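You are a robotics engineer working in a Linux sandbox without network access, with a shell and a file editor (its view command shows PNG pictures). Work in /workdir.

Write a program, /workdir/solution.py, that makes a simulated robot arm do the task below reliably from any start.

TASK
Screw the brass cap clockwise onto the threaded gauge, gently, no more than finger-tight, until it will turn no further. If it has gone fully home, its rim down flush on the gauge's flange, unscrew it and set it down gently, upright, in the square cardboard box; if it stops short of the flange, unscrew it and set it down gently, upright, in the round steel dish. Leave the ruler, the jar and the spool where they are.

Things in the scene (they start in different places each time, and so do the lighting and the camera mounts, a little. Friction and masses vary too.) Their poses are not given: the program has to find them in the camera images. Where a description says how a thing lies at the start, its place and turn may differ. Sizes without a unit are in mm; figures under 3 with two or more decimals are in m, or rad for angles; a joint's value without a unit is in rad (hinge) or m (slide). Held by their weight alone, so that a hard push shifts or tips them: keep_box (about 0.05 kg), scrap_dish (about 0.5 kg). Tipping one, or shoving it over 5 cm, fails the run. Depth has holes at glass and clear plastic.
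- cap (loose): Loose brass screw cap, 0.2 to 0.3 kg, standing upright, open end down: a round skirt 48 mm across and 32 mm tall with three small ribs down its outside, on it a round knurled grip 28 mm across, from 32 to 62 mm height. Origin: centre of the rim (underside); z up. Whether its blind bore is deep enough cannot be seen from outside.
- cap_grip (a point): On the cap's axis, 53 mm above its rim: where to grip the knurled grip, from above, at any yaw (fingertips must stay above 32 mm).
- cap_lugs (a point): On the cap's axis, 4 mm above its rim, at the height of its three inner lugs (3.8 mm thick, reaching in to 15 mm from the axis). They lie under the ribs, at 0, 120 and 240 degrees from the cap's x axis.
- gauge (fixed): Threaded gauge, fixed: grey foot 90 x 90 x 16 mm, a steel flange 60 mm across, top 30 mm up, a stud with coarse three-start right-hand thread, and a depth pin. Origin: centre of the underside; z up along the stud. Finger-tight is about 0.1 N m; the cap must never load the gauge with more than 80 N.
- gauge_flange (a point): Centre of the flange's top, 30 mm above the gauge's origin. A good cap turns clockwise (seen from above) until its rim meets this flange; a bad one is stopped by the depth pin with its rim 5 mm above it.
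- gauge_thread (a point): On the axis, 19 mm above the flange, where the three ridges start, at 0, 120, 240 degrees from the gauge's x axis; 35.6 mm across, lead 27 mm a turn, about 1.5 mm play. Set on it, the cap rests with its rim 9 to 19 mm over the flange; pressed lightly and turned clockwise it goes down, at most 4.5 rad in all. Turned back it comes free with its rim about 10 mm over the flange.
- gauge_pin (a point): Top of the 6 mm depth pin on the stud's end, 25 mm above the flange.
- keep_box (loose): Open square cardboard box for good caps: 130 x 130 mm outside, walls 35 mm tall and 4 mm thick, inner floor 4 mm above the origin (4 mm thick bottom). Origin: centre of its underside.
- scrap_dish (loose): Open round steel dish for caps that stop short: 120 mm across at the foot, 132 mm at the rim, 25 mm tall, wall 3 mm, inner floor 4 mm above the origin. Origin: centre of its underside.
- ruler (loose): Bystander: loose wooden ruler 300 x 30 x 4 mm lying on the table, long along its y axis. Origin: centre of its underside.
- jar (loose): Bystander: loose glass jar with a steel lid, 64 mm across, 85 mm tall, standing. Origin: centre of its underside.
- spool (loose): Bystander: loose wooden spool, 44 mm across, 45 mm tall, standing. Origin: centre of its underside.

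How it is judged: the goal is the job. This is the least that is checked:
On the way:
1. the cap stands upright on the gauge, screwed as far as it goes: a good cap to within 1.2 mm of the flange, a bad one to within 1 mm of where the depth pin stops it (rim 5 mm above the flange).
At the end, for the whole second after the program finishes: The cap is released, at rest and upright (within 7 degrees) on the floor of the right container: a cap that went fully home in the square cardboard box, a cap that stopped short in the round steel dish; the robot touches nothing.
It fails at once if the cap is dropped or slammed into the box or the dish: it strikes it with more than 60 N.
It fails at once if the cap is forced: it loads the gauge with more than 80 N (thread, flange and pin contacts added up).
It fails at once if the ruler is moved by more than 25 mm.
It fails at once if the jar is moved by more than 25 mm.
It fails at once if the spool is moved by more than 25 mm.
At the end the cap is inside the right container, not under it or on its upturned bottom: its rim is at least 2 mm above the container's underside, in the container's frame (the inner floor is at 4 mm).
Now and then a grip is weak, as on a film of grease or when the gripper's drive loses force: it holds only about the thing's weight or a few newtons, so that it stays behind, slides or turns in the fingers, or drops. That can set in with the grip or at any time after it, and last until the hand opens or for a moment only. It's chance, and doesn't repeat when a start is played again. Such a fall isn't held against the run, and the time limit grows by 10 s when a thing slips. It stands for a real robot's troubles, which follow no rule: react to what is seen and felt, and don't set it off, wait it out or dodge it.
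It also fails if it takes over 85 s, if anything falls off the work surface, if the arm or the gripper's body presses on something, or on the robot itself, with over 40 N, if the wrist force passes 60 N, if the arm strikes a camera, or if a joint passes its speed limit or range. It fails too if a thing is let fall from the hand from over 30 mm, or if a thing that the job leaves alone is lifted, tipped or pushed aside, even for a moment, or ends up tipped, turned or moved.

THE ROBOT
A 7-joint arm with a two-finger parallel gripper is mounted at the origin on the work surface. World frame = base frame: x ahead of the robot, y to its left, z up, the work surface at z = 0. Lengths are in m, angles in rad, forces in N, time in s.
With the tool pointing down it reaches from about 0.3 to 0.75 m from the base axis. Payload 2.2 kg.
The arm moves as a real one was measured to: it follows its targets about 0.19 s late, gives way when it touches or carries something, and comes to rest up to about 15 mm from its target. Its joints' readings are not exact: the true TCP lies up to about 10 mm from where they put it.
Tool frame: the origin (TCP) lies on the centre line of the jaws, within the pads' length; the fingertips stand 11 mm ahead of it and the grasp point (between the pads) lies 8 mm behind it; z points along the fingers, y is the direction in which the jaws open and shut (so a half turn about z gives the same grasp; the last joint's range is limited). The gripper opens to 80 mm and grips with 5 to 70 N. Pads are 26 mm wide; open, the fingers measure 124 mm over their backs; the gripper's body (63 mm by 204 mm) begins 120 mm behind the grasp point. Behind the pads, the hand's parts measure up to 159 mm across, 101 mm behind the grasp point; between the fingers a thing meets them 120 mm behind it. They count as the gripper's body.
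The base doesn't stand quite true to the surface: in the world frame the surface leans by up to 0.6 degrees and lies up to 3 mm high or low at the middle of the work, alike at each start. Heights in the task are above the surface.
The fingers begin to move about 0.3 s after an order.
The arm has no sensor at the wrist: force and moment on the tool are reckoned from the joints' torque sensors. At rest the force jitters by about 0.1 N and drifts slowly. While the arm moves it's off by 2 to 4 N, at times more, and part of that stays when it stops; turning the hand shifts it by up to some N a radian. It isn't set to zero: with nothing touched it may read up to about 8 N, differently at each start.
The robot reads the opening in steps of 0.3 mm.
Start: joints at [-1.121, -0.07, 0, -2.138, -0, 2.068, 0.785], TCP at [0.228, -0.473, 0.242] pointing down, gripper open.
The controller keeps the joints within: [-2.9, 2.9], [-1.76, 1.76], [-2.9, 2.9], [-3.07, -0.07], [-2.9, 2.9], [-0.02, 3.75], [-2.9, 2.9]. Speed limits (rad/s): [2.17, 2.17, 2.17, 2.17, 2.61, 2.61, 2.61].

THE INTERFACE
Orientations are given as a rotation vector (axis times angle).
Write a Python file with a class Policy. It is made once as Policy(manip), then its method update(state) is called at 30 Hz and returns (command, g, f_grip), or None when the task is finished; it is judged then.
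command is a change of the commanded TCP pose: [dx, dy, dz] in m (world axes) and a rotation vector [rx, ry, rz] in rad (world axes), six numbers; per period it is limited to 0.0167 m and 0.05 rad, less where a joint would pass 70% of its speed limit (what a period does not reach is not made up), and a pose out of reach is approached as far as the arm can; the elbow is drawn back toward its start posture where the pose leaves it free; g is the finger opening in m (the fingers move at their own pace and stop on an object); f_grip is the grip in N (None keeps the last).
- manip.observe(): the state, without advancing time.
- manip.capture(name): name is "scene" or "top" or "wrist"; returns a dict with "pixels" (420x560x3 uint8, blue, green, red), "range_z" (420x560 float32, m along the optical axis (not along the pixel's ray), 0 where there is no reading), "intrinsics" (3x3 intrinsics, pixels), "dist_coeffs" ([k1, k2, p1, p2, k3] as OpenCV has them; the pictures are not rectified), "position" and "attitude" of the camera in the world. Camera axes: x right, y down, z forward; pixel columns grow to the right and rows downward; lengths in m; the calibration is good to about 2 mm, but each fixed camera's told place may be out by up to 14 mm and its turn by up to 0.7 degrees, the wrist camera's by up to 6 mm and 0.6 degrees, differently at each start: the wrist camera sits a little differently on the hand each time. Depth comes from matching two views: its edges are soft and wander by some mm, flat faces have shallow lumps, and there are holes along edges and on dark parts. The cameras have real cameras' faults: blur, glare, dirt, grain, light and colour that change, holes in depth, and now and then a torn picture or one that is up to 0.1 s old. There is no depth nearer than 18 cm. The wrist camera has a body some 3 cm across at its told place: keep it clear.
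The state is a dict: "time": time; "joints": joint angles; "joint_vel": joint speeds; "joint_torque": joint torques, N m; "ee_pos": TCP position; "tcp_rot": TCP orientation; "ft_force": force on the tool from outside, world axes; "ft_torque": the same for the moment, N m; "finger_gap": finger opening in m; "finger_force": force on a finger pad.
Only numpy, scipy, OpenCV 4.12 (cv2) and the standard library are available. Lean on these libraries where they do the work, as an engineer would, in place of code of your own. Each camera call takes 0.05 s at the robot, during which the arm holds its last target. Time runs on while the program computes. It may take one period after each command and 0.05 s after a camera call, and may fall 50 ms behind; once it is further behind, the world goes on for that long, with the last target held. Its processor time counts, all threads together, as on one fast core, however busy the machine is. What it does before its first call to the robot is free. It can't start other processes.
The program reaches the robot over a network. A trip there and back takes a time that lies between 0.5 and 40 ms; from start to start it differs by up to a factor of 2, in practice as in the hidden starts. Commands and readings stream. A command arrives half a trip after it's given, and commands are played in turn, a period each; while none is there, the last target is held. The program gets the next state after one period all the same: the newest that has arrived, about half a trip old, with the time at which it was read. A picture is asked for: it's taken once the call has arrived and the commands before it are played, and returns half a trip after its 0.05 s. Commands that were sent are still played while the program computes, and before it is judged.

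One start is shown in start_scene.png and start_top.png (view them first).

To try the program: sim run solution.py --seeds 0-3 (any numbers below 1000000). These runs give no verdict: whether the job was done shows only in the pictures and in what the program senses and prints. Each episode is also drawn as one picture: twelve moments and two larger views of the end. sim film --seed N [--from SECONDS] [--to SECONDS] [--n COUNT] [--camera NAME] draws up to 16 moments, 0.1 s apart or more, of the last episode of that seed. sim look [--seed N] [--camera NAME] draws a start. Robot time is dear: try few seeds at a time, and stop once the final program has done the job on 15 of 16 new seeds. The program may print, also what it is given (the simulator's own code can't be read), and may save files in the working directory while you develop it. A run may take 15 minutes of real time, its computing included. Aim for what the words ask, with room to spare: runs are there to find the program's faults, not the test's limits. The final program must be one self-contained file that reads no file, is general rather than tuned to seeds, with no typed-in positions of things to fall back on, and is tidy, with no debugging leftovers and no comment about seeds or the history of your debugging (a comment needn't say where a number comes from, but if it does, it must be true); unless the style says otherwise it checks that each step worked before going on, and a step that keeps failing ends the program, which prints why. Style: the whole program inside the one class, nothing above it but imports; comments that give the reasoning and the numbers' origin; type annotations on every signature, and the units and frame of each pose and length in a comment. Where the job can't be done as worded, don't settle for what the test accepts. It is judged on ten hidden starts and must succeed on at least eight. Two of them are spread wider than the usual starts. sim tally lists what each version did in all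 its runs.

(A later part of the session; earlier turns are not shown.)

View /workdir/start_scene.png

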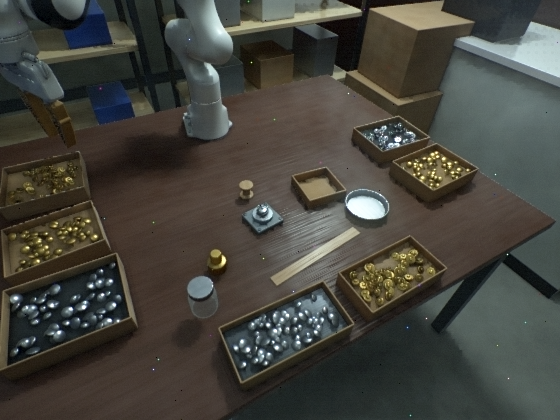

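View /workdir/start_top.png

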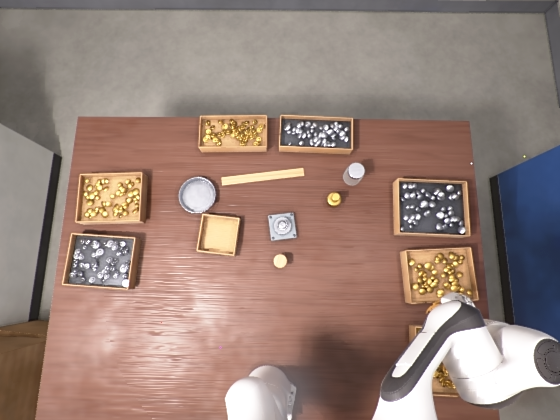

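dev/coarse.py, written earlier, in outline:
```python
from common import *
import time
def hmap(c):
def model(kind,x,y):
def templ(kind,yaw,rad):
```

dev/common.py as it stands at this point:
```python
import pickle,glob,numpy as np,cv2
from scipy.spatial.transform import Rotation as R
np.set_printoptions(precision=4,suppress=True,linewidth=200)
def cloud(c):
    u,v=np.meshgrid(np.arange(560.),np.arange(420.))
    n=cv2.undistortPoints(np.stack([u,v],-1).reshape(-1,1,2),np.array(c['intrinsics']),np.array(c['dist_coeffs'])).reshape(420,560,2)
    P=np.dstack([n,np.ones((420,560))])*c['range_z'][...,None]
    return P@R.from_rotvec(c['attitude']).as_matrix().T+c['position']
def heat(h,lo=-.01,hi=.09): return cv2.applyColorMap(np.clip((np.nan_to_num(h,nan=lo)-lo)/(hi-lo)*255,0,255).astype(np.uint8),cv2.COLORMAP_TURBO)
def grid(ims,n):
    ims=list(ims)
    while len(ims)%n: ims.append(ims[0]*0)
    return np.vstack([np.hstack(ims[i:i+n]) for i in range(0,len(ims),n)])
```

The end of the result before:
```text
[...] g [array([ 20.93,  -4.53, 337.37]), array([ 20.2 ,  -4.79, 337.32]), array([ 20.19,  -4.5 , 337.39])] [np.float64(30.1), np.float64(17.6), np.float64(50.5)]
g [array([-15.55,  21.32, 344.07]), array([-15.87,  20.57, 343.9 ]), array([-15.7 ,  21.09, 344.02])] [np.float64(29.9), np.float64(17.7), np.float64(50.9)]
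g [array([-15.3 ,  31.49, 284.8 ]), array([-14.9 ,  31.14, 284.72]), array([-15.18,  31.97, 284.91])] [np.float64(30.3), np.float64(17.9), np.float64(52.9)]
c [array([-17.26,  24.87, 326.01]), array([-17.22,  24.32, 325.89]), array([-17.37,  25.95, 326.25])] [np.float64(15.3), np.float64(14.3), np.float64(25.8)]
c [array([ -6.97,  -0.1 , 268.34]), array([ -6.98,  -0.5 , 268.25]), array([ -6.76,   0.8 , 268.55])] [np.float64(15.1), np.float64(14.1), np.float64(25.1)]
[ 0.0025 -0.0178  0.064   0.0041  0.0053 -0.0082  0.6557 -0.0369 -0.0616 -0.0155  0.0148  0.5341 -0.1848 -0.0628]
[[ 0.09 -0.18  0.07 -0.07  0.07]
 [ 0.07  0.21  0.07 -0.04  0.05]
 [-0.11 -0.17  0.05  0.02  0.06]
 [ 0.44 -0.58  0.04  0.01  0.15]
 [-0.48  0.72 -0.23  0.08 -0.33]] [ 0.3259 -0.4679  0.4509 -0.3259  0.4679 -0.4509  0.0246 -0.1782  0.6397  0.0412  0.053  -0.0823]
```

```bash
cd /workdir; cat > dev/tune.py <<'E'
import numpy as np, itertools
def sim(T,m,d,fr,ki,kb,lead,e0,b0,ramp):
    x=-e0;v=0;I=b0*fr-e0;q=[I]*int(d/.004+1);E=[];xp=x;w=0
    for k in range(120):
        y=x+ramp*k/30; w+=.6*((y-xp)*30-w); xp=y; e=-y; ep=e-lead*w
        I+=(ki*ep+kb*np.clip(ep,-.0007,.0007))/30
        for _ in range(8):
            q.append(I);u=q.pop(0); v+=(u-x-T*v)/m/240; v=np.sign(v)*max(0,abs(v)-fr/m/240); x+=v/240
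        E.append(e)
    return np.abs(E)
out=[]
for ki,kb,lead in itertools.product([1.5,2,2.5,3],[0,2,4,6,9],[0,.1,.2,.3,.4]):
    r=np.array([sim(*p,ki,kb,lead,e0,b0,rp) for p in[(.2,.031,.05,.0044),(.145,.014,.09,.003),(.15,.02,.07,.007)] for e0 in(.001,.004) for b0 in(-1,1) for rp in(0,.001)])
    out.append((r[:,45:].mean()*1e3,r[:,45:].max()*1e3,r[:,90:].max()*1e3,ki,kb,lead))
for o in sorted(out)[:14]: print(np.round(o,2))
E
python3 dev/tune.py
cat > dev/coarse2.py <<'E'
from coarse import *
import sys
def tp(kind,yaw,sig,mar):
    half=dict(cap=.024,spool=.022,gauge=.045,box=.065,dish=.066)[kind]; sq=kind in('box','gauge')
    n=int((half*(1.42 if sq else 1)+mar)/CELL)+1; k=(np.arange(3*(2*n+1))-(3*n+1))*CELL/3; x,y=np.meshgrid(k,k,indexing='ij')
    c,s=np.cos(yaw),np.sin(yaw); x,y=c*x+s*y,-s*x+c*y
    T=cv2.GaussianBlur(model(kind,x,y).astype(np.float32),(0,0),sig)[1::3,1::3]
    K=((np.maximum(abs(x),abs(y)) if sq else np.hypot(x,y))<half+mar)[1::3,1::3].astype(np.float32)
    return T,K
def match(H,W,kind,sig,mar):
    best=None; f=lambda a,k:cv2.filter2D(a,-1,k,borderType=cv2.BORDER_CONSTANT)
    for a in (np.arange(0,90,10)*np.pi/180 if kind in('box','gauge') else [0]):
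        T,K=tp(kind,a,sig,mar); n=np.maximum(f(W,K),1); t1=f(W,K*T)/n; t2=f(W,K*T*T)/n; s1=f(W*H,K)/n; s2=f(W*H*H,K)/n; st=f(W*H,K*T)/n
        vt=np.maximum(t2-t1**2,1e-6); S=1-((s2-2*st+t2)-(s1-t1)**2)/vt; S[(n<.5*K.sum())|(abs(s1-t1)>.008)]=-9
        best=S if best is None else np.maximum(best,S)
    out=[]
    for _ in range(3):
        i,j=np.unravel_index(best.argmax(),best.shape); out.append((X0+i*CELL,Y0+j*CELL,best[i,j],H[i,j])); cv2.circle(best,(int(j),int(i)),14,-9,-1)
    return out
for f in sorted(glob.glob('data/snap_*')):
    caps=pickle.load(open(f,'rb')); t=dict(caps[0]); t['range_z']=np.median([k['range_z'] for k in caps[:3]],0)
    t0=time.time();H=hmap(t); W=np.ones_like(H); s=''
    for k in ['gauge','box','cap','dish']:
        o=match(H,W,k,5,.009); s+=f' {k} ({o[0][0]:.2f},{o[0][1]:.2f}) '+' '.join(f'{a[2]:.2f}' for a in o)+(str([round(a[3]*1e3) for a in o]) if k=='cap' else '')+' |'
        if k=='box': W=(cv2.dilate(H,np.ones((3,3)))<.018).astype(np.float32)*0+1
        if k=='cap': W=(H<.018).astype(np.float32)
    print(s,round(time.time()-t0,2))
E
python3 dev/coarse2.py
```

```text
[0.22 1.49 0.49 3.   9.   0.4 ]
[0.24 1.57 1.34 2.5  9.   0.4 ]
[0.25 1.76 1.57 3.   6.   0.4 ]
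[0.26 1.65 1.43 2.   9.   0.4 ]
[0.26 1.67 0.51 3.   9.   0.3 ]
[0.26 1.74 1.41 2.5  9.   0.3 ]
[0.28 2.54 1.55 1.5  9.   0.4 ]
[0.28 1.88 1.71 2.5  6.   0.4 ]
[0.29 1.9  1.76 3.   6.   0.3 ]
[0.29 1.82 1.64 2.   9.   0.3 ]
[0.31 2.02 1.88 3.   4.   0.4 ]
[0.32 2.65 1.89 2.   6.   0.4 ]
[0.32 2.01 1.87 2.5  6.   0.3 ]
[0.33 2.53 1.74 1.5  9.   0.3 ]
 gauge (0.64,0.09) 0.97 0.29 0.25 | box (0.44,0.22) 0.57 0.03 0.03 | cap (0.61,-0.28) 0.96 0.94 0.52[59, 45, 44] | dish (0.63,0.35) 0.22 0.18 0.09 | 0.54
 gauge (0.64,-0.08) 0.96 0.22 0.19 | box (0.54,0.34) 0.58 0.16 0.15 | cap (0.65,-0.21) 0.93 0.89 0.57[63, 44, 49] | dish (0.55,0.12) 0.54 0.15 0.09 | 0.53
 gauge (0.60,-0.08) 0.97 0.42 0.41 | box (0.58,0.29) 0.46 0.14 0.08 | cap (0.40,-0.22) 0.96 0.86 0.38[62, 46, 41] | dish (0.38,0.21) 0.56 0.18 0.05 | 0.53
 gauge (0.56,0.01) 0.96 0.60 0.37 | box (0.55,0.32) 0.63 0.17 0.12 | cap (0.43,-0.19) 0.95 0.91 0.55[62, 45, 49] | dish (0.47,0.17) 0.51 0.15 0.09 | 0.52
 gauge (0.55,-0.04) 0.96 0.67 0.32 | box (0.66,0.25) 0.59 0.14 0.13 | cap (0.63,-0.25) 0.96 0.91 0.71[59, 45, 49] | dish (0.45,0.15) 0.52 0.13 0.09 | 0.52
 gauge (0.58,-0.02) 0.95 0.46 0.29 | box (0.32,0.28) 0.57 0.13 0.11 | cap (0.54,-0.27) 0.95 0.89 0.33[61, 44, 38] | dish (0.63,0.34) 0.49 0.18 0.10 | 0.52
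 gauge (0.69,0.08) 0.95 0.66 0.31 | box (0.58,0.25) 0.72 0.09 0.08 | cap (0.53,-0.35) 0.93 0.92 0.37[61, 45, 38] | dish (0.41,0.15) 0.55 0.13 0.11 | 0.53
 gauge (0.57,0.04) 0.96 0.62 0.24 | box (0.51,0.35) 0.67 0.13 0.12 | cap (0.50,-0.08) 0.97 0.93 0.52[62, 47, 46] | dish (0.44,0.14) 0.51 0.22 0.09 | 0.53
 gauge (0.53,-0.09) 0.96 0.35 0.19 | box (0.41,0.20) 0.50 0.14 0.13 | cap (0.39,-0.03) 0.96 0.93 0.41[46, 60, 43] | dish (0.63,0.28) 0.30 0.21 0.15 | 0.54
 gauge (0.43,-0.07) 0.97 0.19 0.19 | box (0.43,0.12) 0.58 0.18 0.16 | cap (0.41,-0.29) 0.93 0.92 0.57[62, 45, 47] | dish (0.56,0.19) 0.44 0.09 0.07 | 0.52
 gauge (0.47,-0.04) 0.95 0.44 0.35 | box (0.56,0.09) 0.70 0.14 0.13 | cap (0.49,-0.16) 0.96 0.94 0.36[61, 45, 43] | dish (0.69,0.18) 0.24 0.09 0.06 | 0.53
 gauge (0.59,-0.05) 0.97 0.31 0.30 | box (0.49,0.10) 0.50 0.15 0.12 | cap (0.49,-0.12) 0.95 0.94 0.43[60, 46, 46] | dish (0.63,0.21) 0.24 0.12 0.07 | 0.52
 gauge (0.57,0.04) 0.97 0.32 0.15 | box (0.41,0.30) 0.51 0.13 0.07 | cap (0.65,-0.16) 0.93 0.91 0.40[63, 47, 47] | dish (0.59,0.34) 0.31 0.13 0.08 | 0.52
 gauge (0.54,-0.02) 0.97 0.29 0.14 | box (0.43,0.22) 0.55 0.17 0.16 | cap (0.47,-0.30) 0.95 0.90 0.37[61, 46, 47] | dish (0.58,0.17) 0.27 0.17 0.13 | 0.52
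```

```bash
cd /workdir; cat > solution.py <<'E'
from dataclasses import dataclass
from typing import Any, Callable, Generator, Optional

import cv2
import numpy as np
from scipy.optimize import least_squares
from scipy.spatial.transform import Rotation


class Policy:
    """Try a brass cap on a thread gauge and sort it by how far it goes down.

    The top camera gives rough places and the wrist camera exact ones, both from depth
    alone, which does not change with the light. The cap is turned with the weakest grip,
    so the pads are a slip clutch that keeps it finger-tight. The verdict is the height
    of its shoulder in the wrist camera.

    Units: m, rad, s, N. "World" is the base frame as the joint readings put it; "tool" is
    the TCP frame. Those readings and the table's lean make the table look tilted by up to
    some 0.03 rad, so every thing is kept with the table's normal seen next to it, and a
    "height" is measured from the table along that normal.

    The steps are generators that yield one arm command a period.
    """

    class Failed(Exception):
        """A step keeps failing: the program ends."""

    class Retry(Exception):
        """A step did not work: find the cap again and go on from where it is."""

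    @dataclass
    class Spot:
        """A place on the table."""

        foot: np.ndarray  # point on the table's surface, world, m
        up: np.ndarray  # the table's unit normal there, world

        def at(self, height: float) -> np.ndarray:
            """The point (world, m) `height` m above the spot."""
            return self.foot + height * self.up

        def height(self, points: np.ndarray) -> np.ndarray:
            """Heights (m) of points (world, m) above the table."""
            return (points - self.foot) @ self.up

    @dataclass
    class View:
        """One depth picture."""

        frame: dict  # as the camera returned it
        eye: np.ndarray  # camera's place, world, m
        turn: np.ndarray  # camera's axes in the world, 3x3
        points: np.ndarray  # per pixel, world, m; NaN without depth
        heights: np.ndarray  # per pixel, m above the table; NaN without depth
        table: Any  # a Spot on the table's plane

    Steps = Generator[np.ndarray, None, Any]

    # Sizes from the task's description, m. Heights are above each thing's own underside.
    CAP_TOP, CAP_SHOULDER, GRIP_RADIUS, SKIRT_RADIUS = 0.062, 0.032, 0.014, 0.024
    FOOT_TOP, FLANGE_TOP, FLANGE_RADIUS, PIN_TOP = 0.016, 0.030, 0.030, 0.055
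    REST_MAX = 0.019  # highest that the rim rests over the flange, set on the thread
    SHORT_GAP = 0.005  # rim over the flange when the depth pin stops the cap
    FLOOR = 0.004  # inner floor of the box and of the dish
    LEAD = 0.027 / (2 * np.pi)  # m per rad
    FINGERTIP = 0.011  # ahead of the TCP, tool z
    # Each thing from above, as nested steps (is it square, half width, height), m. The
    # containers' walls are drawn thicker than they are, as the depth pictures show them.
    SHAPES = {
        "cap": ((False, 0.014, 0.062), (False, 0.024, 0.032)),
        "gauge": ((False, 0.016, 0.049), (False, 0.030, 0.030), (True, 0.045, 0.016)),
        "box": ((True, 0.060, 0.004), (True, 0.066, 0.035)),
        "dish": ((False, 0.060, 0.004), (False, 0.066, 0.025)),
    }

    DT = 1 / 30
    LAG = 0.19  # s that the arm follows late
    CELL = 0.003  # m, side of a height map's cell: about one pixel of the top camera
    GRASP_HEIGHT = 0.052  # m, TCP over the rim: the fingertips stay 9 mm off the shoulder
    LOOK_HEIGHT = 0.065  # m, TCP over the cap's top, which is then beyond the 18 cm of no depth
    OPEN = 0.048  # m, 10 mm a side round the knurled grip, yet slim between neighbours
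    FIRM, LIGHT = 25.0, 5.0  # N; the light grip slips at 2 * 5 N * 14 mm * friction, ~0.1 N m
    LEASH = 0.007  # m that the target may lead the hand in contact; the arm gives ~1 mm per N
    WOUND, UNWOUND = 2.6, -2.5  # rad, last joint: a stroke of 5.1 rad inside its +-2.9
    TIME_LIMIT = 85.0

    def __init__(self, manip: Any) -> None:
        self.manip = manip
        self.state = manip.observe()
        self.rays: dict[str, np.ndarray] = {}  # per camera and pixel, camera frame, z = 1

        # The pose last commanded (world; m), the sum of all changes sent.
        self.sent_pos = np.array(self.state["ee_pos"])
        self.sent_rot = self.tool_rot()
        # The pose wanted: `point` (tool, m; the TCP or the held cap's rim centre) at `goal`
        # (world, m), the fingers pointing against `up` (world), turned by `yaw` (rad) about it.
        self.point = np.zeros(3)
        self.goal = self.sent_pos.copy()
        self.up = np.array([0.0, 0.0, 1.0])
        self.yaw = float(np.arctan2(*self.sent_rot.as_matrix()[1::-1, 0]))
        # The outer loop (see `tick`); all in the world frame.
        self.expected = self.goal.copy()  # m, the goal delayed as the arm delays it
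        self.error = np.zeros(3)  # m
        self.error_rate = np.zeros(3)  # m/s
        self.trim = np.zeros(3)  # m
        self.tilt_trim = np.zeros(3)  # rad
        self.trim_axes = np.ones(3)
        self.levelling = True

        self.opening, self.grip = self.OPEN, self.FIRM  # m, N
        self.holding = False
        # The wrist camera on the hand (tool; m), as told and as calibrated.
        self.told_mount: tuple[np.ndarray, Rotation]
        self.mount: tuple[np.ndarray, Rotation]
        self.calibrated = False

        self.map = np.zeros(0)  # heights (m) of the scene from the top camera
        self.map_corner = np.array([0.15, -0.60])  # world xy (m) of cell [0, 0]; covers the reach
        self.map_shift = np.zeros(2)  # m, from the top camera's world to the arm's
        self.rough: dict[str, list[np.ndarray]] = {}  # candidates, top camera's world xy, m
        self.spots: dict[str, Policy.Spot] = {}
        self.verdict: Optional[str] = None  # the container that the cap belongs in
        self.steps = self.run()

    def update(self, state: dict) -> Optional[tuple[np.ndarray, float, float]]:
        """One period: the change of pose (world; m, rad), opening (m) and grip (N)."""
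        self.state = state
        try:
            return next(self.steps), self.opening, self.grip
        except StopIteration:
            return None
        except self.Failed as reason:
            print(f"Stopped at {state['time']:.1f} s: {reason}")
            return None

    # ------------------------------------------------------------------ the job

    def run(self) -> Steps:
        """Pick, try, unscrew, put away; after a mishap go on from wherever the cap is."""
        self.survey()
        guesses = self.rough["cap"]
        for _ in range(5):
            try:
                cap, rim = yield from self.find_cap(guesses)
                yield from self.sort_cap(cap, rim)
                return
            except self.Retry as reason:
                print(f"At {self.state['time']:.1f} s {reason}; looking for the cap again")
                guesses = [self.position()[:2] - self.map_shift]
                yield from self.let_go()
        raise self.Failed("the cap keeps getting away")

    def sort_cap(self, cap: Spot, rim: float) -> Steps:
        """Do what is left to do for a cap that stands at `cap`, its rim `rim` m up."""
        gauge = self.spots.get("gauge")
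        on_gauge = gauge is not None and np.linalg.norm(cap.foot - gauge.foot) < 0.010
        yield from self.grasp(cap, rim, self.WOUND if on_gauge else self.UNWOUND)
        if on_gauge:
            yield from self.unscrew()
        if self.verdict is None:
            yield from self.seat()
            yield from self.grade()
            yield from self.unscrew()
        yield from self.put_away()

    def find_cap(self, guesses: list[np.ndarray]) -> Steps:
        """Look for the cap at `guesses` (top camera's world xy, m).

        Returns its spot and its rim's height (m); the hand is left above it.
        """
        for guess in guesses:
            xy = guess + self.map_shift
            yield from self.travel(self.plain_spot(xy), 0.14, None)
            found = yield from self.look(lambda view: self.measure_cap(view, xy))
            if found is None:
                continue
            if not self.calibrated:
                found = yield from self.calibrate(*found)
                self.map_shift = found[0].foot[:2] - guess
            return found
        raise self.Failed("no upright cap in sight")

    def calibrate(self, cap: Spot, rim: float) -> Steps:
        """Find the wrist camera's true mount from the cap, seen with the hand turned two ways.

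        The cap and the table stay put, so whatever they seem to move is the mount's error.
        Its shift along the last joint's axis and its turn about it can't be seen so, and
        do no harm. Returns the cap's spot and its rim's height (m), corrected.
        """
        sights = []
        for joint7 in (None, self.UNWOUND):
            yield from self.glide(cap.at(rim + self.CAP_TOP + self.LOOK_HEIGHT), cap.up, joint7)
            for _ in range(2):
                found = yield from self.look(lambda view: self.sight_cap(view, cap))
                if found is None:
                    raise self.Retry("the cap was not seen while calibrating")
                sights.append(found)

        def mount(fix: np.ndarray) -> tuple[np.ndarray, Rotation]:
            """The mount (tool; m) shifted by fix[:2] m and tilted by fix[2:] rad."""
            return (self.told_mount[0] + [*fix[:2], 0],
                    Rotation.from_rotvec([*fix[2:], 0]) * self.told_mount[1])

        def seen(fix: np.ndarray) -> np.ndarray:
            """Per sight, the cap's foot (world, m) and the table's normal."""
            place, turn = mount(fix)
            return np.array([[*(pos + rot.apply(place + turn.apply(foot))), *(rot * turn).apply(up)]
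                             for pos, rot, foot, up in sights])

        fit = least_squares(lambda fix: (seen(fix) - seen(fix).mean(0)).ravel(), np.zeros(4))
        if np.abs(fit.fun).max() > 0.002 or np.abs(fit.x).max() > 0.025:
            raise self.Retry("the calibration views disagreed")
        self.mount, self.calibrated = mount(fit.x), True
        mean = seen(fit.x).mean(0)
        return self.Spot(mean[:3], mean[3:]), rim

    def grasp(self, cap: Spot, rim: float, joint7: float) -> Steps:
        """Grip the cap at `cap` (rim `rim` m up) with the last joint near `joint7` rad."""
        yield from self.glide(cap.at(rim + self.CAP_TOP + 0.030), cap.up, joint7)
        yield from self.settle(0.003)
        yield from self.glide(cap.at(rim + self.GRASP_HEIGHT), speed=0.04)
        yield from self.settle(0.0007)
        yield from self.close(self.FIRM)
        # The jaws centre the cap along y; along the pads it stays where it stood.
        offset = self.tool_rot().inv().apply(cap.at(rim) - self.state["ee_pos"])
        self.steer_by(offset * [1, 0, 1])
        self.check_hold()

    def seat(self) -> Steps:
        """Carry the cap to the gauge and rest it on the thread."""
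        gauge = yield from self.find("gauge", self.UNWOUND)
        yield from self.glide(gauge.at(self.PIN_TOP + 0.020), gauge.up, self.UNWOUND)
        yield from self.settle(0.001)
        self.check_hold()
        yield from self.lower(gauge, self.PIN_TOP, self.FLANGE_TOP)

    def grade(self) -> Steps:
        """Screw the cap down until it goes no further, and set the verdict.

        Home needs no proof beyond the closed gap. A cap that is short may only have slipped
        in the fingers, so it counts as bad once a fresh grip takes it no further either.
        """
        gauge = self.spots["gauge"]
        last = np.inf
        for _ in range(4):
            gap = yield from self.screw_down(gauge)
            print(f"Rim {gap * 1000:.1f} mm over the flange")
            if gap < 0.001:
                self.verdict = "box"
                return
            if last - gap < 0.0006:
                if abs(gap - self.SHORT_GAP) > 0.001:
                    break
                self.verdict = "dish"
                return
            if gap > self.REST_MAX - 0.008:
                break  # not caught under the ridges, so not safe to let go of
            last = gap
            yield from self.regrip(gauge, gap)
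        yield from self.unscrew()
        raise self.Failed("the cap would not run down the thread")

    def screw_down(self, gauge: Spot) -> Steps:
        """Turn clockwise, pressing lightly; returns the rim's gap (m) over the flange."""
        self.grip = self.LIGHT
        yield from self.wait(0.5)
        # Enough to take a good cap home, and 0.7 rad of slip to be sure of the stop.
        angle = (gauge.height(self.position()) - self.FLANGE_TOP) / self.LEAD + 0.7
        angle = min(angle, self.WOUND - self.state["joints"][6])
        count = int(np.ceil(angle / (1.0 * self.DT)))
        for _ in range(count):
            self.yaw -= angle / count
            self.press(gauge, 0.008, self.FLANGE_TOP - 0.004)
            yield self.tick()
        yield from self.wait(0.5)
        view = self.check_hold()
        return self.shoulder_height(view) - self.CAP_SHOULDER - self.FLANGE_TOP

    def regrip(self, gauge: Spot, gap: float) -> Steps:
        """Open, wind the hand back and grip again the cap whose rim is `gap` m over the flange."""
        rim = self.FLANGE_TOP + gap
        yield from self.open()
        joint7 = self.WOUND - gap / self.LEAD - 0.8
        yield from self.glide(gauge.at(rim + self.GRASP_HEIGHT), gauge.up, joint7)
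        yield from self.settle(0.001)
        yield from self.close(self.LIGHT)
        self.steer_by(np.array([0, 0, self.GRASP_HEIGHT]))
        self.check_hold()
        self.trim_axes = np.array([1.0, 1.0, 0.0])

    def unscrew(self) -> Steps:
        """Turn back, pulling lightly, until the cap comes off the stud."""
        gauge = self.spots["gauge"]
        self.grip, self.levelling = self.FIRM, False
        self.trim_axes = np.array([1.0, 1.0, 0.0])
        self.goal = gauge.at(gauge.height(self.position()))
        yield from self.wait(0.4)
        while gauge.height(self.position()) < self.PIN_TOP:
            if self.state["joints"][6] < self.UNWOUND:
                raise self.Retry("the cap did not come off the thread")
            self.yaw += 1.0 * self.DT
            # The trim still holds the joints' friction downward, so it takes two leashes to pull.
            self.goal = gauge.at(min(gauge.height(self.goal) + 0.020 * self.DT,
                                     gauge.height(self.position()) + 2 * self.LEASH))
            yield self.tick()
        self.trim_axes, self.levelling = np.ones(3), True
        yield from self.glide(gauge.at(self.PIN_TOP + 0.020))
        self.check_hold()

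    def put_away(self) -> Steps:
        """Set the cap down in the container of the verdict, and see that it stands there."""
        container = yield from self.find(self.verdict, None)
        yield from self.glide(container.at(0.050), container.up)
        self.check_hold()
        yield from self.glide(container.at(self.FLOOR + 0.020), speed=0.06)
        yield from self.lower(container, self.FLOOR + 0.008, -0.010)
        rim = self.shoulder_height(self.check_hold()) - self.CAP_SHOULDER
        if abs(rim - self.FLOOR) > 0.003:
            raise self.Retry(f"the cap came to rest {rim * 1000:.0f} mm up, not on the floor")
        yield from self.let_go()
        found = yield from self.look(lambda view: self.measure_cap(view, container.foot[:2]))
        if found is None or abs(found[1] - self.FLOOR) > 0.003:
            raise self.Retry(f"the cap was not seen standing in the {self.verdict}")
        print(f"Done: the cap stands in the {self.verdict}")

    def find(self, kind: str, joint7: Optional[float]) -> Steps:
        """Carry the cap to the gauge, box or dish, and return its spot as the wrist sees it."""
        for guess in self.rough[kind]:
            xy = guess + self.map_shift
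            # The cap hides what is under it: stop 65 mm short, with the camera over the thing.
            yaw = self.yaw_for(xy, joint7)
            back = 0.065 * np.array([np.cos(yaw), np.sin(yaw)])
            yield from self.travel(self.plain_spot(xy - back), self.PIN_TOP + 0.020, joint7)
            self.check_hold()
            spot = yield from self.look(lambda view: self.measure(view, kind, xy))
            if spot is not None:
                self.spots[kind] = spot
                return spot
        raise self.Failed(f"the {kind} was not found")

    # ------------------------------------------------------------------ the hand

    def close(self, force: float) -> Steps:
        """Close on the knurled grip with `force` N."""
        self.opening, self.grip = 0.0, force
        for _ in range(60):
            yield self.tick()
            if self.state["finger_force"] > 0.8 * force or self.state["finger_gap"] < 0.018:
                break
        yield from self.wait(0.2)
        self.holding = True

    def open(self) -> Steps:
        """Stop pressing or pulling, and open the fingers."""
        self.holding = False
        self.steer_by(np.zeros(3))
        self.goal = self.position()
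        self.expected = self.goal.copy()
        self.opening = self.OPEN
        for _ in range(60):
            yield self.tick()
            if self.state["finger_gap"] > self.OPEN - 0.004:
                break
        else:
            raise self.Failed("the fingers do not open")
        self.trim_axes, self.levelling = np.ones(3), True

    def let_go(self) -> Steps:
        """Open, and rise clear of the cap to where the camera can see it."""
        yield from self.open()
        yield from self.glide(self.goal + self.LOOK_HEIGHT * self.up)

    def check_hold(self) -> View:
        """See that the cap is in the hand, and follow it if it has slid along the fingers."""
        for _ in range(3):
            view = self.capture("wrist")
            shoulder = self.shoulder_height(view)
            below_tcp = view.table.height(self.tool_pose(view.frame)[0]) - shoulder
            # Beyond 38 mm the fingertips have less than 3 mm of the knurled grip left.
            if 0.005 < below_tcp < 0.038:
                self.steer_by(np.array([*self.point[:2], below_tcp + self.CAP_SHOULDER]), False)
                return view
        raise self.Retry("the cap was not in the hand")

    # ------------------------------------------------------------------ motion

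    def tool_rot(self) -> Rotation:
        """The tool's orientation in the world, as read."""
        return Rotation.from_rotvec(self.state["tcp_rot"])

    def position(self) -> np.ndarray:
        """Where the steered point is (world, m), as read."""
        return self.state["ee_pos"] + self.tool_rot().apply(self.point)

    def wanted_rot(self) -> Rotation:
        """The tool's wanted orientation in the world."""
        lean = Rotation.from_rotvec(np.cross([0, 0, 1], self.up))
        return lean * Rotation.from_euler("xz", [np.pi, self.yaw])

    def yaw_for(self, xy: np.ndarray, joint7: Optional[float]) -> float:
        """The yaw (rad) that has the last joint at `joint7` rad (None: as now) over `xy` (world, m).

        With the tool pointing down, yaw = bearing + pi/4 - last joint, as at the start pose.
        """
        swing = np.arctan2(xy[1], xy[0])
        if joint7 is None:
            return self.yaw + swing - np.arctan2(self.goal[1], self.goal[0])
        return swing + np.pi / 4 - joint7

    def steer_by(self, point: np.ndarray, keep_goal: bool = False) -> None:
        """Steer `point` (tool, m) from now on, without moving the hand."""
        shift = self.wanted_rot().apply(point - self.point)
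        self.point, self.goal, self.expected = point, self.goal + shift, self.expected + shift

    def tick(self) -> np.ndarray:
        """This period's command: the wanted pose plus the outer loop's trims.

        Friction parks the arm some mm off its target, more than the thread's play, so an
        integrator trims the target. Its error is taken 0.3 s ahead, as the arm is slow, and
        counts more below 0.7 mm, to get through the friction in time. The gains suit a
        model fitted to the arm's response. It rests during fast moves, whose errors are lag.
        """
        if self.state["time"] > self.TIME_LIMIT + 8:
            raise self.Failed("out of time")
        if self.holding and self.state["finger_gap"] < 0.018:
            raise self.Retry("the fingers closed on nothing")
        rot = self.wanted_rot()
        self.expected = self.expected + (self.goal - self.expected) * self.DT / (self.LAG + self.DT)
        error = self.expected - self.position()
        self.error_rate += 0.6 * ((error - self.error) / self.DT - self.error_rate)
        self.error = error
        if np.linalg.norm(self.goal - self.expected) < 0.012:
            ahead = error + 0.3 * self.error_rate
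            rate = 2.5 * ahead + 7.0 * np.clip(ahead, -0.0007, 0.0007)
            self.trim = np.clip(self.trim + self.trim_axes * rate * self.DT, -0.025, 0.025)
            if self.levelling:
                # The wrist joints stick, then jump; chasing the last 0.006 rad would only hunt.
                tilt = np.cross(self.tool_rot().apply([0, 0, 1]), -self.up)
                tilt -= np.clip(tilt, -0.006, 0.006)
                self.tilt_trim = np.clip(self.tilt_trim + 2.5 * tilt * self.DT, -0.04, 0.04)
        rot = Rotation.from_rotvec(self.tilt_trim) * rot
        move = self.goal + self.trim - rot.apply(self.point) - self.sent_pos
        turn = (rot * self.sent_rot.inv()).as_rotvec()
        # Just inside the controller's limits, so that all that is sent is also done.
        move *= 0.016 / max(np.linalg.norm(move), 0.016)
        turn *= 0.049 / max(np.linalg.norm(turn), 0.049)
        self.sent_pos = self.sent_pos + move
        self.sent_rot = Rotation.from_rotvec(turn) * self.sent_rot
        return np.concatenate([move, turn])

    def wait(self, seconds: float) -> Steps:
        """Hold the goal."""
        for _ in range(round(seconds / self.DT)):
            yield self.tick()

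    def settle(self, tolerance: float, seconds: float = 2.5) -> Steps:
        """Wait, for `seconds` at most, until the hand stays within `tolerance` m of the goal."""
        near = 0
        for _ in range(round(seconds / self.DT)):
            yield self.tick()
            miss = (self.goal - self.position()) * [1, 1, 0.4]  # height matters less
            near = near + 1 if np.linalg.norm(miss) < tolerance else 0
            if near >= 5:
                return
        if np.linalg.norm(miss) > 0.008:
            raise self.Retry("the arm did not reach its goal")

    def glide(self, goal: np.ndarray, up: Optional[np.ndarray] = None,
              joint7: Optional[float] = None, speed: float = 0.20) -> Steps:
        """Move straight to `goal` (world, m) at a mean `speed` m/s, easing in and out.

        The hand ends square to the normal `up` (world) with its last joint at `joint7` rad;
        None keeps either.
        """
        start = np.array([*self.goal, *self.up, self.yaw])
        end = np.array([*goal, *(self.up if up is None else up), self.yaw_for(goal, joint7)])
        way = np.linalg.norm(goal - self.goal)
        # A mean of 1.05 rad/s peaks at 1.4, below the controller's 1.5.
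        seconds = max(way / speed, 2.5 * np.sqrt(way), abs(end[6] - self.yaw) / 1.05, self.DT)
        count = int(np.ceil(seconds / self.DT))
        share = (np.arange(count) + 0.5) / count
        pace = np.minimum(np.minimum(share, 1 - share), 0.25)
        for done in np.cumsum(pace) / pace.sum():
            pose = start + done * (end - start)
            self.goal, self.up, self.yaw = pose[:3], pose[3:6], pose[6]
            yield self.tick()

    def plain_spot(self, xy: np.ndarray) -> Spot:
        """The spot at `xy` (world, m) by the nearest table seen so far, else by z = 0."""
        near = self.spots.get("table", self.Spot(np.zeros(3), np.array([0.0, 0.0, 1.0])))
        return self.Spot(np.array([*xy, -near.height(np.array([*xy, 0.0]))]), near.up)

    def travel(self, spot: Spot, height: float, joint7: Optional[float]) -> Steps:
        """Go to at least `height` m over `spot`, as low as the things on the way allow."""
        if self.calibrated:
            way = np.zeros(self.map.shape, np.uint8)
            ends = [np.rint((xy - self.map_shift - self.map_corner) / self.CELL).astype(int)[::-1]
                    for xy in (self.goal[:2], spot.foot[:2])]
            # 60 mm to each side: the fingers' backs (46 mm), and the error of the map.
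            cv2.line(way, *map(tuple, ends), 1, round(0.120 / self.CELL))
            hangs = 0.0 if self.holding else self.FINGERTIP
            height = max(height, self.map[way > 0].max() + hangs + 0.020)
            here = self.plain_spot(self.goal[:2])
            if here.height(self.goal) < height - 0.005:
                yield from self.glide(here.at(height))
                yield from self.settle(0.004)
        yield from self.glide(spot.at(height), spot.up, joint7)

    def press(self, spot: Spot, speed: float, lowest: float) -> bool:
        """Take the goal down over `spot` by a period at `speed` m/s, not below `lowest` m.

        It never leads the hand by more than the leash, which bounds the force to a few N.
        Returns whether it was held back.
        """
        free = spot.height(self.goal) - speed * self.DT
        limit = max(spot.height(self.position()) - self.LEASH, lowest)
        self.goal = spot.at(max(free, limit))
        return bool(free < limit)

    def lower(self, spot: Spot, clear: float, lowest: float) -> Steps:
        """Lower the cap over `spot` until something carries it.

        Its rim can meet nothing above `clear` m, and is not sent below `lowest` m. On the way
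        there the joints' friction turns downward and the trim learns it; then the height's
        trim is frozen, so that it doesn't push.
        """
        self.levelling = False
        waited = 0
        while spot.height(self.goal) > clear:
            centred = np.linalg.norm(self.error[:2]) < 0.0008 + 0.1 * (spot.height(self.goal) - clear)
            waited += not centred
            self.press(spot, 0.012 if centred or waited > 60 else 0.002, lowest)
            yield self.tick()
            if waited > 150:
                break
        self.trim_axes = np.array([1.0, 1.0, 0.0])
        held_back = 0
        while held_back < 10:
            held_back += self.press(spot, 0.010, lowest)
            yield self.tick()

    # ------------------------------------------------------------------ sight

    def look(self, measure: Callable[[View], Any]) -> Steps:
        """Return `measure` of a wrist picture taken at rest; None if three pictures give nothing.

        A picture may be 0.1 s older than its pose, hence the rest, and it may be torn.
        """
        for _ in range(3):
            still = 0
            for _ in range(60):
                yield self.tick()
                calm = np.linalg.norm(self.error_rate) < 0.004 and abs(self.state["joint_vel"][6]) < 0.03
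                still = still + 1 if calm and np.linalg.norm(self.goal - self.expected) < 0.001 else 0
                if still >= 4:
                    break
            view = self.capture("wrist")
            self.spots["table"] = view.table
            result = measure(view)
            if result is not None:
                return result
        return None

    def tool_pose(self, frame: dict) -> tuple[np.ndarray, Rotation]:
        """The TCP's pose (world; m) when the wrist picture `frame` was taken."""
        rot = Rotation.from_rotvec(frame["attitude"]) * self.told_mount[1].inv()
        return frame["position"] - rot.apply(self.told_mount[0]), rot

    def capture(self, name: str) -> View:
        """Take a depth picture, and find the table in it."""
        frame = self.manip.capture(name)
        if name == "top":
            # The median of three thins out the grain and outvotes a torn picture.
            others = [self.manip.capture(name)["range_z"] for _ in range(2)]
            depth = np.median([frame["range_z"], *others], axis=0)
            eye, turn = frame["position"], Rotation.from_rotvec(frame["attitude"]).as_matrix()
        else:
            depth = cv2.medianBlur(frame["range_z"], 3)
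            pos, rot = self.tool_pose(frame)
            eye, turn = pos + rot.apply(self.mount[0]), (rot * self.mount[1]).as_matrix()
        if name not in self.rays:
            pixels = np.indices(depth.shape)[::-1].reshape(2, -1).T.astype(np.float32)
            flat = cv2.undistortPoints(pixels[:, None], frame["intrinsics"], np.array(frame["dist_coeffs"]))
            self.rays[name] = np.dstack([flat.reshape(*depth.shape, 2), np.ones_like(depth)])
        depth = np.where(depth > 0, depth, np.nan)
        points = (self.rays[name] * depth[..., None]) @ turn.T + eye

        # Fit the plane to ever closer points; most of what lies near z = 0 is table.
        some = points[::4, ::4].reshape(-1, 3)
        some = some[np.abs(some[:, 2]) < 0.04]
        if len(some) < 200:
            raise self.Failed(f"the {name} camera does not show the table")
        table = self.Spot(np.array([*some[:, :2].mean(0), np.percentile(some[:, 2], 30)]), np.eye(3)[2])
        for band in (0.010, 0.006, 0.004, 0.004) if name == "top" else (0.008, 0.004, 0.002, 0.0015, 0.0015):
            near = some[np.abs(table.height(some)) < band]
            normal = np.linalg.eigh(np.cov(near.T))[1][:, 0]
            table = self.Spot(near.mean(0), normal * np.sign(normal[2]))
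        return self.View(frame, eye, turn, points, table.height(points), table)

    def survey(self) -> None:
        """Learn the wrist camera's told mount, and map the scene with the top camera."""
        frame = self.manip.capture("wrist")
        back = self.tool_rot().inv()
        self.told_mount = self.mount = (back.apply(frame["position"] - self.state["ee_pos"]),
                                        back * Rotation.from_rotvec(frame["attitude"]))
        view = self.capture("top")
        self.map, known = self.height_map(view, np.isfinite(view.heights), self.map_corner, (230, 400))
        for kind in self.SHAPES:
            # The dish's thin wall shows only some 10 mm high: taller neighbours would drown it.
            usable = known * (cv2.dilate(self.map, np.ones((3, 3))) < 0.020) if kind == "dish" else known
            hits = self.match(self.map, usable, kind, 0.005, 0.008)
            if kind == "cap":
                # Blurred, the spool has the cap's shape, but it is 17 mm lower.
                hits.sort(key=lambda hit: 10 * abs(self.map[hit[1]] - self.CAP_TOP) - hit[0])
            self.rough[kind] = [self.map_corner + self.CELL * np.array(cell) for _, cell, _ in hits]
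        # Neither the cap nor the arm itself (above 0.12 m) will be in the way where it was seen.
        self.map[cv2.dilate(self.map, np.ones((15, 15))) > 0.12] = 0

    def height_map(self, view: View, use: np.ndarray, corner: np.ndarray,
                   shape: tuple[int, int]) -> tuple[np.ndarray, np.ndarray]:
        """The pixels in `use` as seen from straight above, cell [0, 0] at `corner` (world xy, m).

        Returns the cells' heights (m), and 1 or 0 for whether each was seen.
        """
        heights = view.heights[use]
        feet = view.points[use][:, :2] - heights[:, None] * view.table.up[:2]
        cells = np.rint((feet - corner) / self.CELL).astype(int)
        inside = ((cells >= 0) & (cells < shape)).all(1)
        index = np.ravel_multi_index(cells[inside].T, shape)
        total, count = (cv2.GaussianBlur(np.bincount(index, weights, np.prod(shape)).reshape(shape), (0, 0), 0.7)
                        for weights in (heights[inside], np.ones(len(index))))
        known = count > 0.2
        return np.where(known, total / np.maximum(count, 0.2), 0).astype(np.float32), known.astype(np.float32)

    def match(self, heights: np.ndarray, known: np.ndarray, kind: str, blur: float,
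              lift: float) -> list[tuple[float, tuple[int, int], float]]:
        """The three places in a height map that best correlate with a thing's shape.

        The shape is blurred by `blur` m, as the camera blurs, and may stand up to `lift` m
        off the table. Returns for each the correlation, the cell and that lift (m).
        """
        steps = self.SHAPES[kind]
        square, half, _ = steps[-1]
        reach = int((half + 0.009) * (np.sqrt(2) if square else 1) / self.CELL)
        axis = np.arange(-3 * reach, 3 * reach + 1) * self.CELL / 3
        grid = axis[:, None] + 1j * axis[None, :]
        best = np.zeros(heights.shape, np.float32)
        lifts = np.zeros_like(best)
        for yaw in np.arange(0, np.pi / 2, 0.011 / half) if square else [0.0]:
            turned = grid * np.exp(1j * yaw)
            distance = {False: np.abs(turned), True: np.maximum(abs(turned.real), abs(turned.imag))}
            shape = np.select([distance[sq] < size for sq, size, _ in steps], [top for *_, top in steps])
            shape = cv2.GaussianBlur(shape, (0, 0), 3 * blur / self.CELL)[::3, ::3].astype(np.float32)
            window = (distance[square] < half + 0.009)[::3, ::3].astype(np.float32)
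            # Moments of map and shape over the seen cells of the window, at every place.
            count, m, s, mm, ss, ms = (
                cv2.filter2D(known * heights ** i, -1, window * shape ** j, borderType=cv2.BORDER_CONSTANT)
                for i, j in ((0, 0), (1, 0), (0, 1), (2, 0), (0, 2), (1, 1)))
            m, s, mm, ss, ms = (moment / np.maximum(count, 1) for moment in (m, s, mm, ss, ms))
            spread_map, spread_shape = (np.sqrt(np.maximum(v, 1e-6)) for v in (mm - m * m, ss - s * s))
            score = (ms - m * s) / (spread_map * spread_shape)
            fits = ((count > 0.5 * window.sum()) & (m - s > -0.008) & (m - s < lift)
                    & (spread_map > 0.4 * spread_shape) & (spread_map < 1.6 * spread_shape) & (score > best))
            best[fits], lifts[fits] = score[fits], (m - s)[fits]
        hits = []
        for _ in range(3):
            row, column = map(int, np.unravel_index(best.argmax(), best.shape))
            hits.append((float(best[row, column]), (row, column), float(lifts[row, column])))
            cv2.circle(best, (column, row), round(0.04 / self.CELL), -1, -1)
        return hits

    def detect(self, view: View, kind: str, xy: np.ndarray, lift: float) -> Optional[tuple[Spot, float]]:
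        """Find a thing to a map's cell in a wrist view, within some 7 cm of `xy` (world, m).

        Returns its spot and how far (m, up to `lift`) it stands off the table, or None.
        """
        # Blank out the fingers and a held cap, with the smear round them and round holes.
        hand = view.table.height(self.position()) - (0.0 if self.holding else self.FINGERTIP)
        blind = (~(view.heights < hand - 0.006)).astype(np.uint8)
        blind = cv2.dilate(cv2.morphologyEx(blind, cv2.MORPH_OPEN, np.ones((5, 5))), np.ones((9, 9)))
        reach = round((self.SHAPES[kind][-1][1] + 0.070) / self.CELL)
        corner = xy - reach * self.CELL
        heights, known = self.height_map(view, (blind == 0) & np.isfinite(view.heights), corner,
                                         (2 * reach + 1,) * 2)
        score, cell, lifted = self.match(heights, known, kind, 0.003, lift)[0]
        if score < 0.7:
            return None
        foot = np.array([*(corner + self.CELL * np.array(cell)), 0.0])
        foot[2] = -view.table.height(foot) / view.table.up[2]
        return self.Spot(foot, view.table.up), lifted

    def sample(self, view: View, points: np.ndarray) -> np.ndarray:
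        """The heights (m) that the view shows in the directions of `points` (NxMx3, world, m)."""
        pixels = cv2.projectPoints(((points - view.eye) @ view.turn).reshape(-1, 3), np.zeros(3), np.zeros(3),
                                   view.frame["intrinsics"], np.array(view.frame["dist_coeffs"]))[0]
        return cv2.remap(view.heights.astype(np.float32), pixels.reshape(*points.shape[:2], 2).astype(np.float32),
                         None, cv2.INTER_LINEAR, borderValue=np.nan)

    def fit_circle(self, view: View, spot: Spot, radius: float, top: float, drop: float) -> Optional[Spot]:
        """Centre `spot` on a round step of `radius` m whose top, `top` m up, drops by `drop` m.

        Depth edges are soft but even, so the edge is where the height is half way down.
        Returns None unless most of the outline is seen and lies on a circle of that size.
        """
        across = np.cross([0, 1, 0], spot.up)
        angles = np.linspace(0, 2 * np.pi, 72, endpoint=False)[:, None]
        spokes = np.cos(angles) * across + np.sin(angles) * np.cross(spot.up, across)
        radii = radius + np.linspace(-0.006, 0.006, 49)
        for _ in range(2):
            # A wall that faces the camera is seen half way down; elsewhere the top hides it.
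            facing = spokes @ (view.eye - spot.foot) > radius
            centres = spot.foot + np.where(facing, top - drop / 2, top)[:, None] * spot.up
            seen = self.sample(view, centres[:, None] + spokes[:, None] * radii[:, None])
            inner, outer = seen[:, :-1] - (top - drop / 2), seen[:, 1:] - (top - drop / 2)
            falls = (inner > 0) & (outer <= 0)
            good = falls.any(1)
            if good.sum() < 40:
                return None
            edge, ways = radii[falls.argmax(1)][good] + 0.000125, spokes[good]
            fit = least_squares(lambda p: p[2] + ways[:, :2] @ p[:2] - edge, [0, 0, radius],
                                loss="soft_l1", f_scale=0.0005, x_scale=0.001, gtol=None)
            shift = np.array([*fit.x[:2], 0.0])
            spot = self.Spot(spot.foot + shift - (shift @ spot.up) * spot.up, spot.up)
        return spot if abs(fit.x[2] - radius) < 0.0015 and np.median(np.abs(fit.fun)) < 0.0008 else None

    def measure(self, view: View, kind: str, xy: np.ndarray) -> Optional[Spot]:
        """The spot of the gauge, box or dish near `xy` (world, m) in a wrist view, or None."""
        found = self.detect(view, kind, xy, 0.008)
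        if found is None or kind != "gauge":
            return found and found[0]
        return self.fit_circle(view, found[0], self.FLANGE_RADIUS, self.FLANGE_TOP, self.FLANGE_TOP - self.FOOT_TOP)

    def measure_cap(self, view: View, xy: np.ndarray) -> Optional[tuple[Spot, float]]:
        """The upright cap near `xy` (world, m) in a wrist view: its spot and rim's height (m)."""
        found = self.detect(view, "cap", xy, self.PIN_TOP)
        if found is None:
            return None
        spot, lifted = found
        middle = np.linalg.norm(view.points - spot.at(lifted + self.CAP_TOP), axis=2) < 0.015
        if middle.sum() < 100:
            return None
        top = float(np.percentile(view.heights[middle], 70))
        spot = self.fit_circle(view, spot, self.GRIP_RADIUS, top, self.CAP_TOP - self.CAP_SHOULDER)
        return spot and (spot, top - self.CAP_TOP)

    def sight_cap(self, view: View, cap: Spot) -> Optional[tuple[np.ndarray, Rotation, np.ndarray, np.ndarray]]:
        """For calibrating: the TCP's pose (world; m), the cap's foot (camera, m) and the normal (camera)."""
        found = self.measure_cap(view, cap.foot[:2])
        return found and (*self.tool_pose(view.frame), (found[0].foot - view.eye) @ view.turn,
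                          found[0].up @ view.turn)

    def shoulder_height(self, view: View) -> float:
        """The height (m) of what lies where a held cap's shoulder faces the camera; NaN if unseen."""
        pos, rot = self.tool_pose(view.frame)
        local = (view.points - pos) @ rot.as_matrix() - [*self.point[:2], 0]
        radius = np.hypot(local[..., 0], local[..., 1])
        ring = (radius > 0.017) & (radius < 0.0215) & (local[..., 0] > 0.008)
        return float(np.median(view.heights[ring])) if ring.sum() > 40 else np.nan
E
cat > dev/wrap.py <<'E'

import pickle, time as _time, sys as _sys
_Base = Policy
class Policy(_Base):
    def __init__(s, manip):
        s._log=[]; s._caps=[]; s._id=_time.time_ns()%10**10; print('id',s._id); s._stack=''
        s._f=open(f'/workdir/data/run_{s._id}.pkl','wb')
        super().__init__(manip)
    def _put(s,*a): pickle.dump(a,s._f); s._f.flush()
    def _where(s):
        g=s.steps; n=[]
        while g is not None and hasattr(g,'gi_code'): n.append(g.gi_code.co_name); g=g.gi_yieldfrom
        return '/'.join(n[1:])
    def capture(s,name):
        v=super().capture(name); s._put('cap',s.state['time'],name,v.frame,v.eye,v.turn); return v
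    def _say(s,*a): 
        t=f"[{s.state['time']:.1f}] "+' '.join(str(np.round(x,4)) if not isinstance(x,str) else x for x in a); s._put('say',t)
    def match(s,h,k,kind,*a):
        r=super().match(h,k,kind,*a); s._say('match',kind,[x[0] for x in r],r[0][2]); return r
    def fit_circle(s,*a):
        r=super().fit_circle(*a); s._say('circle',*(['None'] if r is None else [r.foot,r.up,a[3]])); return r
    def check_hold(s):
        r=super().check_hold(); s._say('hold',s.point,s.shoulder_height(r)); return r
    def calibrate(s,*a):
        r=yield from super().calibrate(*a); s._say('mount',s.mount[0]-s.told_mount[0],(s.mount[1]*s.told_mount[1].inv()).as_rotvec(),r[0].foot); return r
    def update(s,st):
        r=super().update(st)
        s._put('st',st,s._where(),s.goal,s.position(),s.error,s.trim,np.cross(s.tool_rot().apply([0,0,1]),-s.up),s.grip)
        return r
E
cat > dev/go.sh <<'E'
#!/bin/bash
cd /workdir; cat solution.py dev/wrap.py $2 > dev/logged.py; sim run dev/logged.py --seeds $1
E
chmod +x dev/go.sh
cat > dev/show.py <<'E'
from common import *
import sys,os
def load(i=None):
    f=f'data/run_{i}.pkl' if i and i!='-' else max(glob.glob('data/run_*'),key=os.path.getmtime); o=[]; f=open(f,'rb')
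    while True:
        try: o.append(pickle.load(f))
        except Exception: return o
if __name__=='__main__':
    a=sys.argv[1:]; L=load(a[0] if a else None); t0,t1,n=(float(a[1]),float(a[2]),int(a[3])) if len(a)>1 else (0,0,1); last='';k=0
    for r in L:
        if r[0]=='say' and (len(a)<2 or t0<float(r[1][1:r[1].index(']')])<t1): print('     ',r[1])
        if r[0]=='st':
            _,st,w,g,p,e,tr,ti,gr=r; k+=1; w=w.replace('sort_cap/','')
            if (w!=last and len(a)<2) or (t0<st['time']<t1 and k%n==0):
                print(f"{st['time']:5.2f} z{p[2]*1e3:6.1f} g-p{((g-p)*1e3).round(1)} tr{(tr*1e3).round(1)} ti{(ti[:2]*1e3).round()} F{st['ft_force'].round(1)} q7 {st['joints'][6]:.2f} t7 {st['joint_torque'][6]:.2f} gap {st['finger_gap']*1e3:.1f} f {st['finger_force']:.1f} {w}")
            last=w
E
cat > dev/offl.py <<'E'
from common import *
import sys,time; sys.path.insert(0,'.')
from solution import Policy
class M:
    def __init__(s,c): s.c=c; s.i=0
    def observe(s): return s.c[0]['st']
    def capture(s,n):
        if n=='wrist': return s.c[4]
        s.i+=1; return s.c[(s.i-1)%3]
for f in sorted(glob.glob('data/snap_*')):
    p=Policy(M(pickle.load(open(f,'rb')))); om=p.match; sc=[]
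    p.match=lambda *a:(r:=om(*a),sc.append([round(x[0],2) for x in r]))[0]
    t=time.time(); p.survey(); print(*[f'{k}{v[0].round(2)}{s}' for (k,v),s in zip(p.rough.items(),sc)],round(time.time()-t,2))
E
python3 dev/offl.py
```

```text
cap[ 0.61 -0.28][0.98, 0.97, 0.69] gauge[0.64 0.09][0.99, 0.77, 0.72] box[0.44 0.22][0.79, 0.39, 0.36] dish[0.63 0.35][0.67, 0.43, 0.42] 0.51
cap[ 0.65 -0.2 ][0.98, 0.94, 0.78] gauge[ 0.64 -0.08][0.98, 0.67, 0.66] box[0.54 0.34][0.8, 0.37, 0.33] dish[0.55 0.12][0.8, 0.42, 0.39] 0.48
cap[ 0.4  -0.22][0.98, 0.93, 0.71] gauge[ 0.6  -0.08][0.99, 0.84, 0.71] box[0.58 0.29][0.76, 0.43, 0.41] dish[0.38 0.21][0.78, 0.48, 0.44] 0.5
cap[ 0.43 -0.19][0.98, 0.95, 0.73] gauge[0.56 0.01][0.98, 0.89, 0.71] box[0.55 0.32][0.83, 0.41, 0.4] dish[0.47 0.17][0.78, 0.41, 0.39] 0.51
cap[ 0.63 -0.25][0.98, 0.97, 0.95] gauge[ 0.55 -0.04][0.98, 0.88, 0.7] box[0.66 0.25][0.82, 0.37, 0.34] dish[0.45 0.15][0.78, 0.47, 0.4] 0.5
cap[ 0.54 -0.27][0.98, 0.95, 0.71] gauge[ 0.58 -0.01][0.98, 0.86, 0.71] box[0.32 0.28][0.8, 0.42, 0.39] dish[0.63 0.34][0.76, 0.42, 0.38] 0.5
cap[ 0.52 -0.35][0.97, 0.96, 0.72] gauge[0.69 0.08][0.98, 0.9, 0.72] box[0.58 0.25][0.85, 0.38, 0.37] dish[0.41 0.15][0.8, 0.43, 0.4] 0.49
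cap[ 0.5  -0.08][0.98, 0.97, 0.76] gauge[0.57 0.04][0.98, 0.88, 0.67] box[0.51 0.35][0.83, 0.35, 0.33] dish[0.44 0.14][0.78, 0.47, 0.46] 0.49
cap[ 0.46 -0.36][0.98, 0.98, 0.78] gauge[ 0.53 -0.09][0.98, 0.72, 0.7] box[0.41 0.2 ][0.76, 0.43, 0.37] dish[0.63 0.28][0.69, 0.46, 0.43] 0.49
cap[ 0.41 -0.29][0.97, 0.97, 0.8] gauge[ 0.43 -0.07][0.98, 0.68, 0.64] box[0.43 0.12][0.83, 0.36, 0.34] dish[0.56 0.19][0.74, 0.37, 0.37] 0.48
cap[ 0.49 -0.16][0.98, 0.97, 0.73] gauge[ 0.47 -0.04][0.98, 0.87, 0.7] box[0.56 0.09][0.84, 0.39, 0.38] dish[0.69 0.18][0.65, 0.4, 0.39] 0.46
cap[ 0.5  -0.12][0.97, 0.97, 0.75] gauge[ 0.59 -0.05][0.99, 0.66, 0.63] box[0.5 0.1][0.75, 0.38, 0.37] dish[0.62 0.21][0.69, 0.59, 0.37] 0.46
cap[ 0.65 -0.16][0.97, 0.96, 0.65] gauge[0.57 0.04][0.98, 0.87, 0.69] box[0.41 0.3 ][0.77, 0.37, 0.35] dish[0.59 0.34][0.69, 0.41, 0.36] 0.46
cap[ 0.47 -0.3 ][0.98, 0.95, 0.7] gauge[ 0.54 -0.02][0.99, 0.66, 0.65] box[0.43 0.22][0.8, 0.42, 0.39] dish[0.58 0.17][0.69, 0.44, 0.42] 0.47
```

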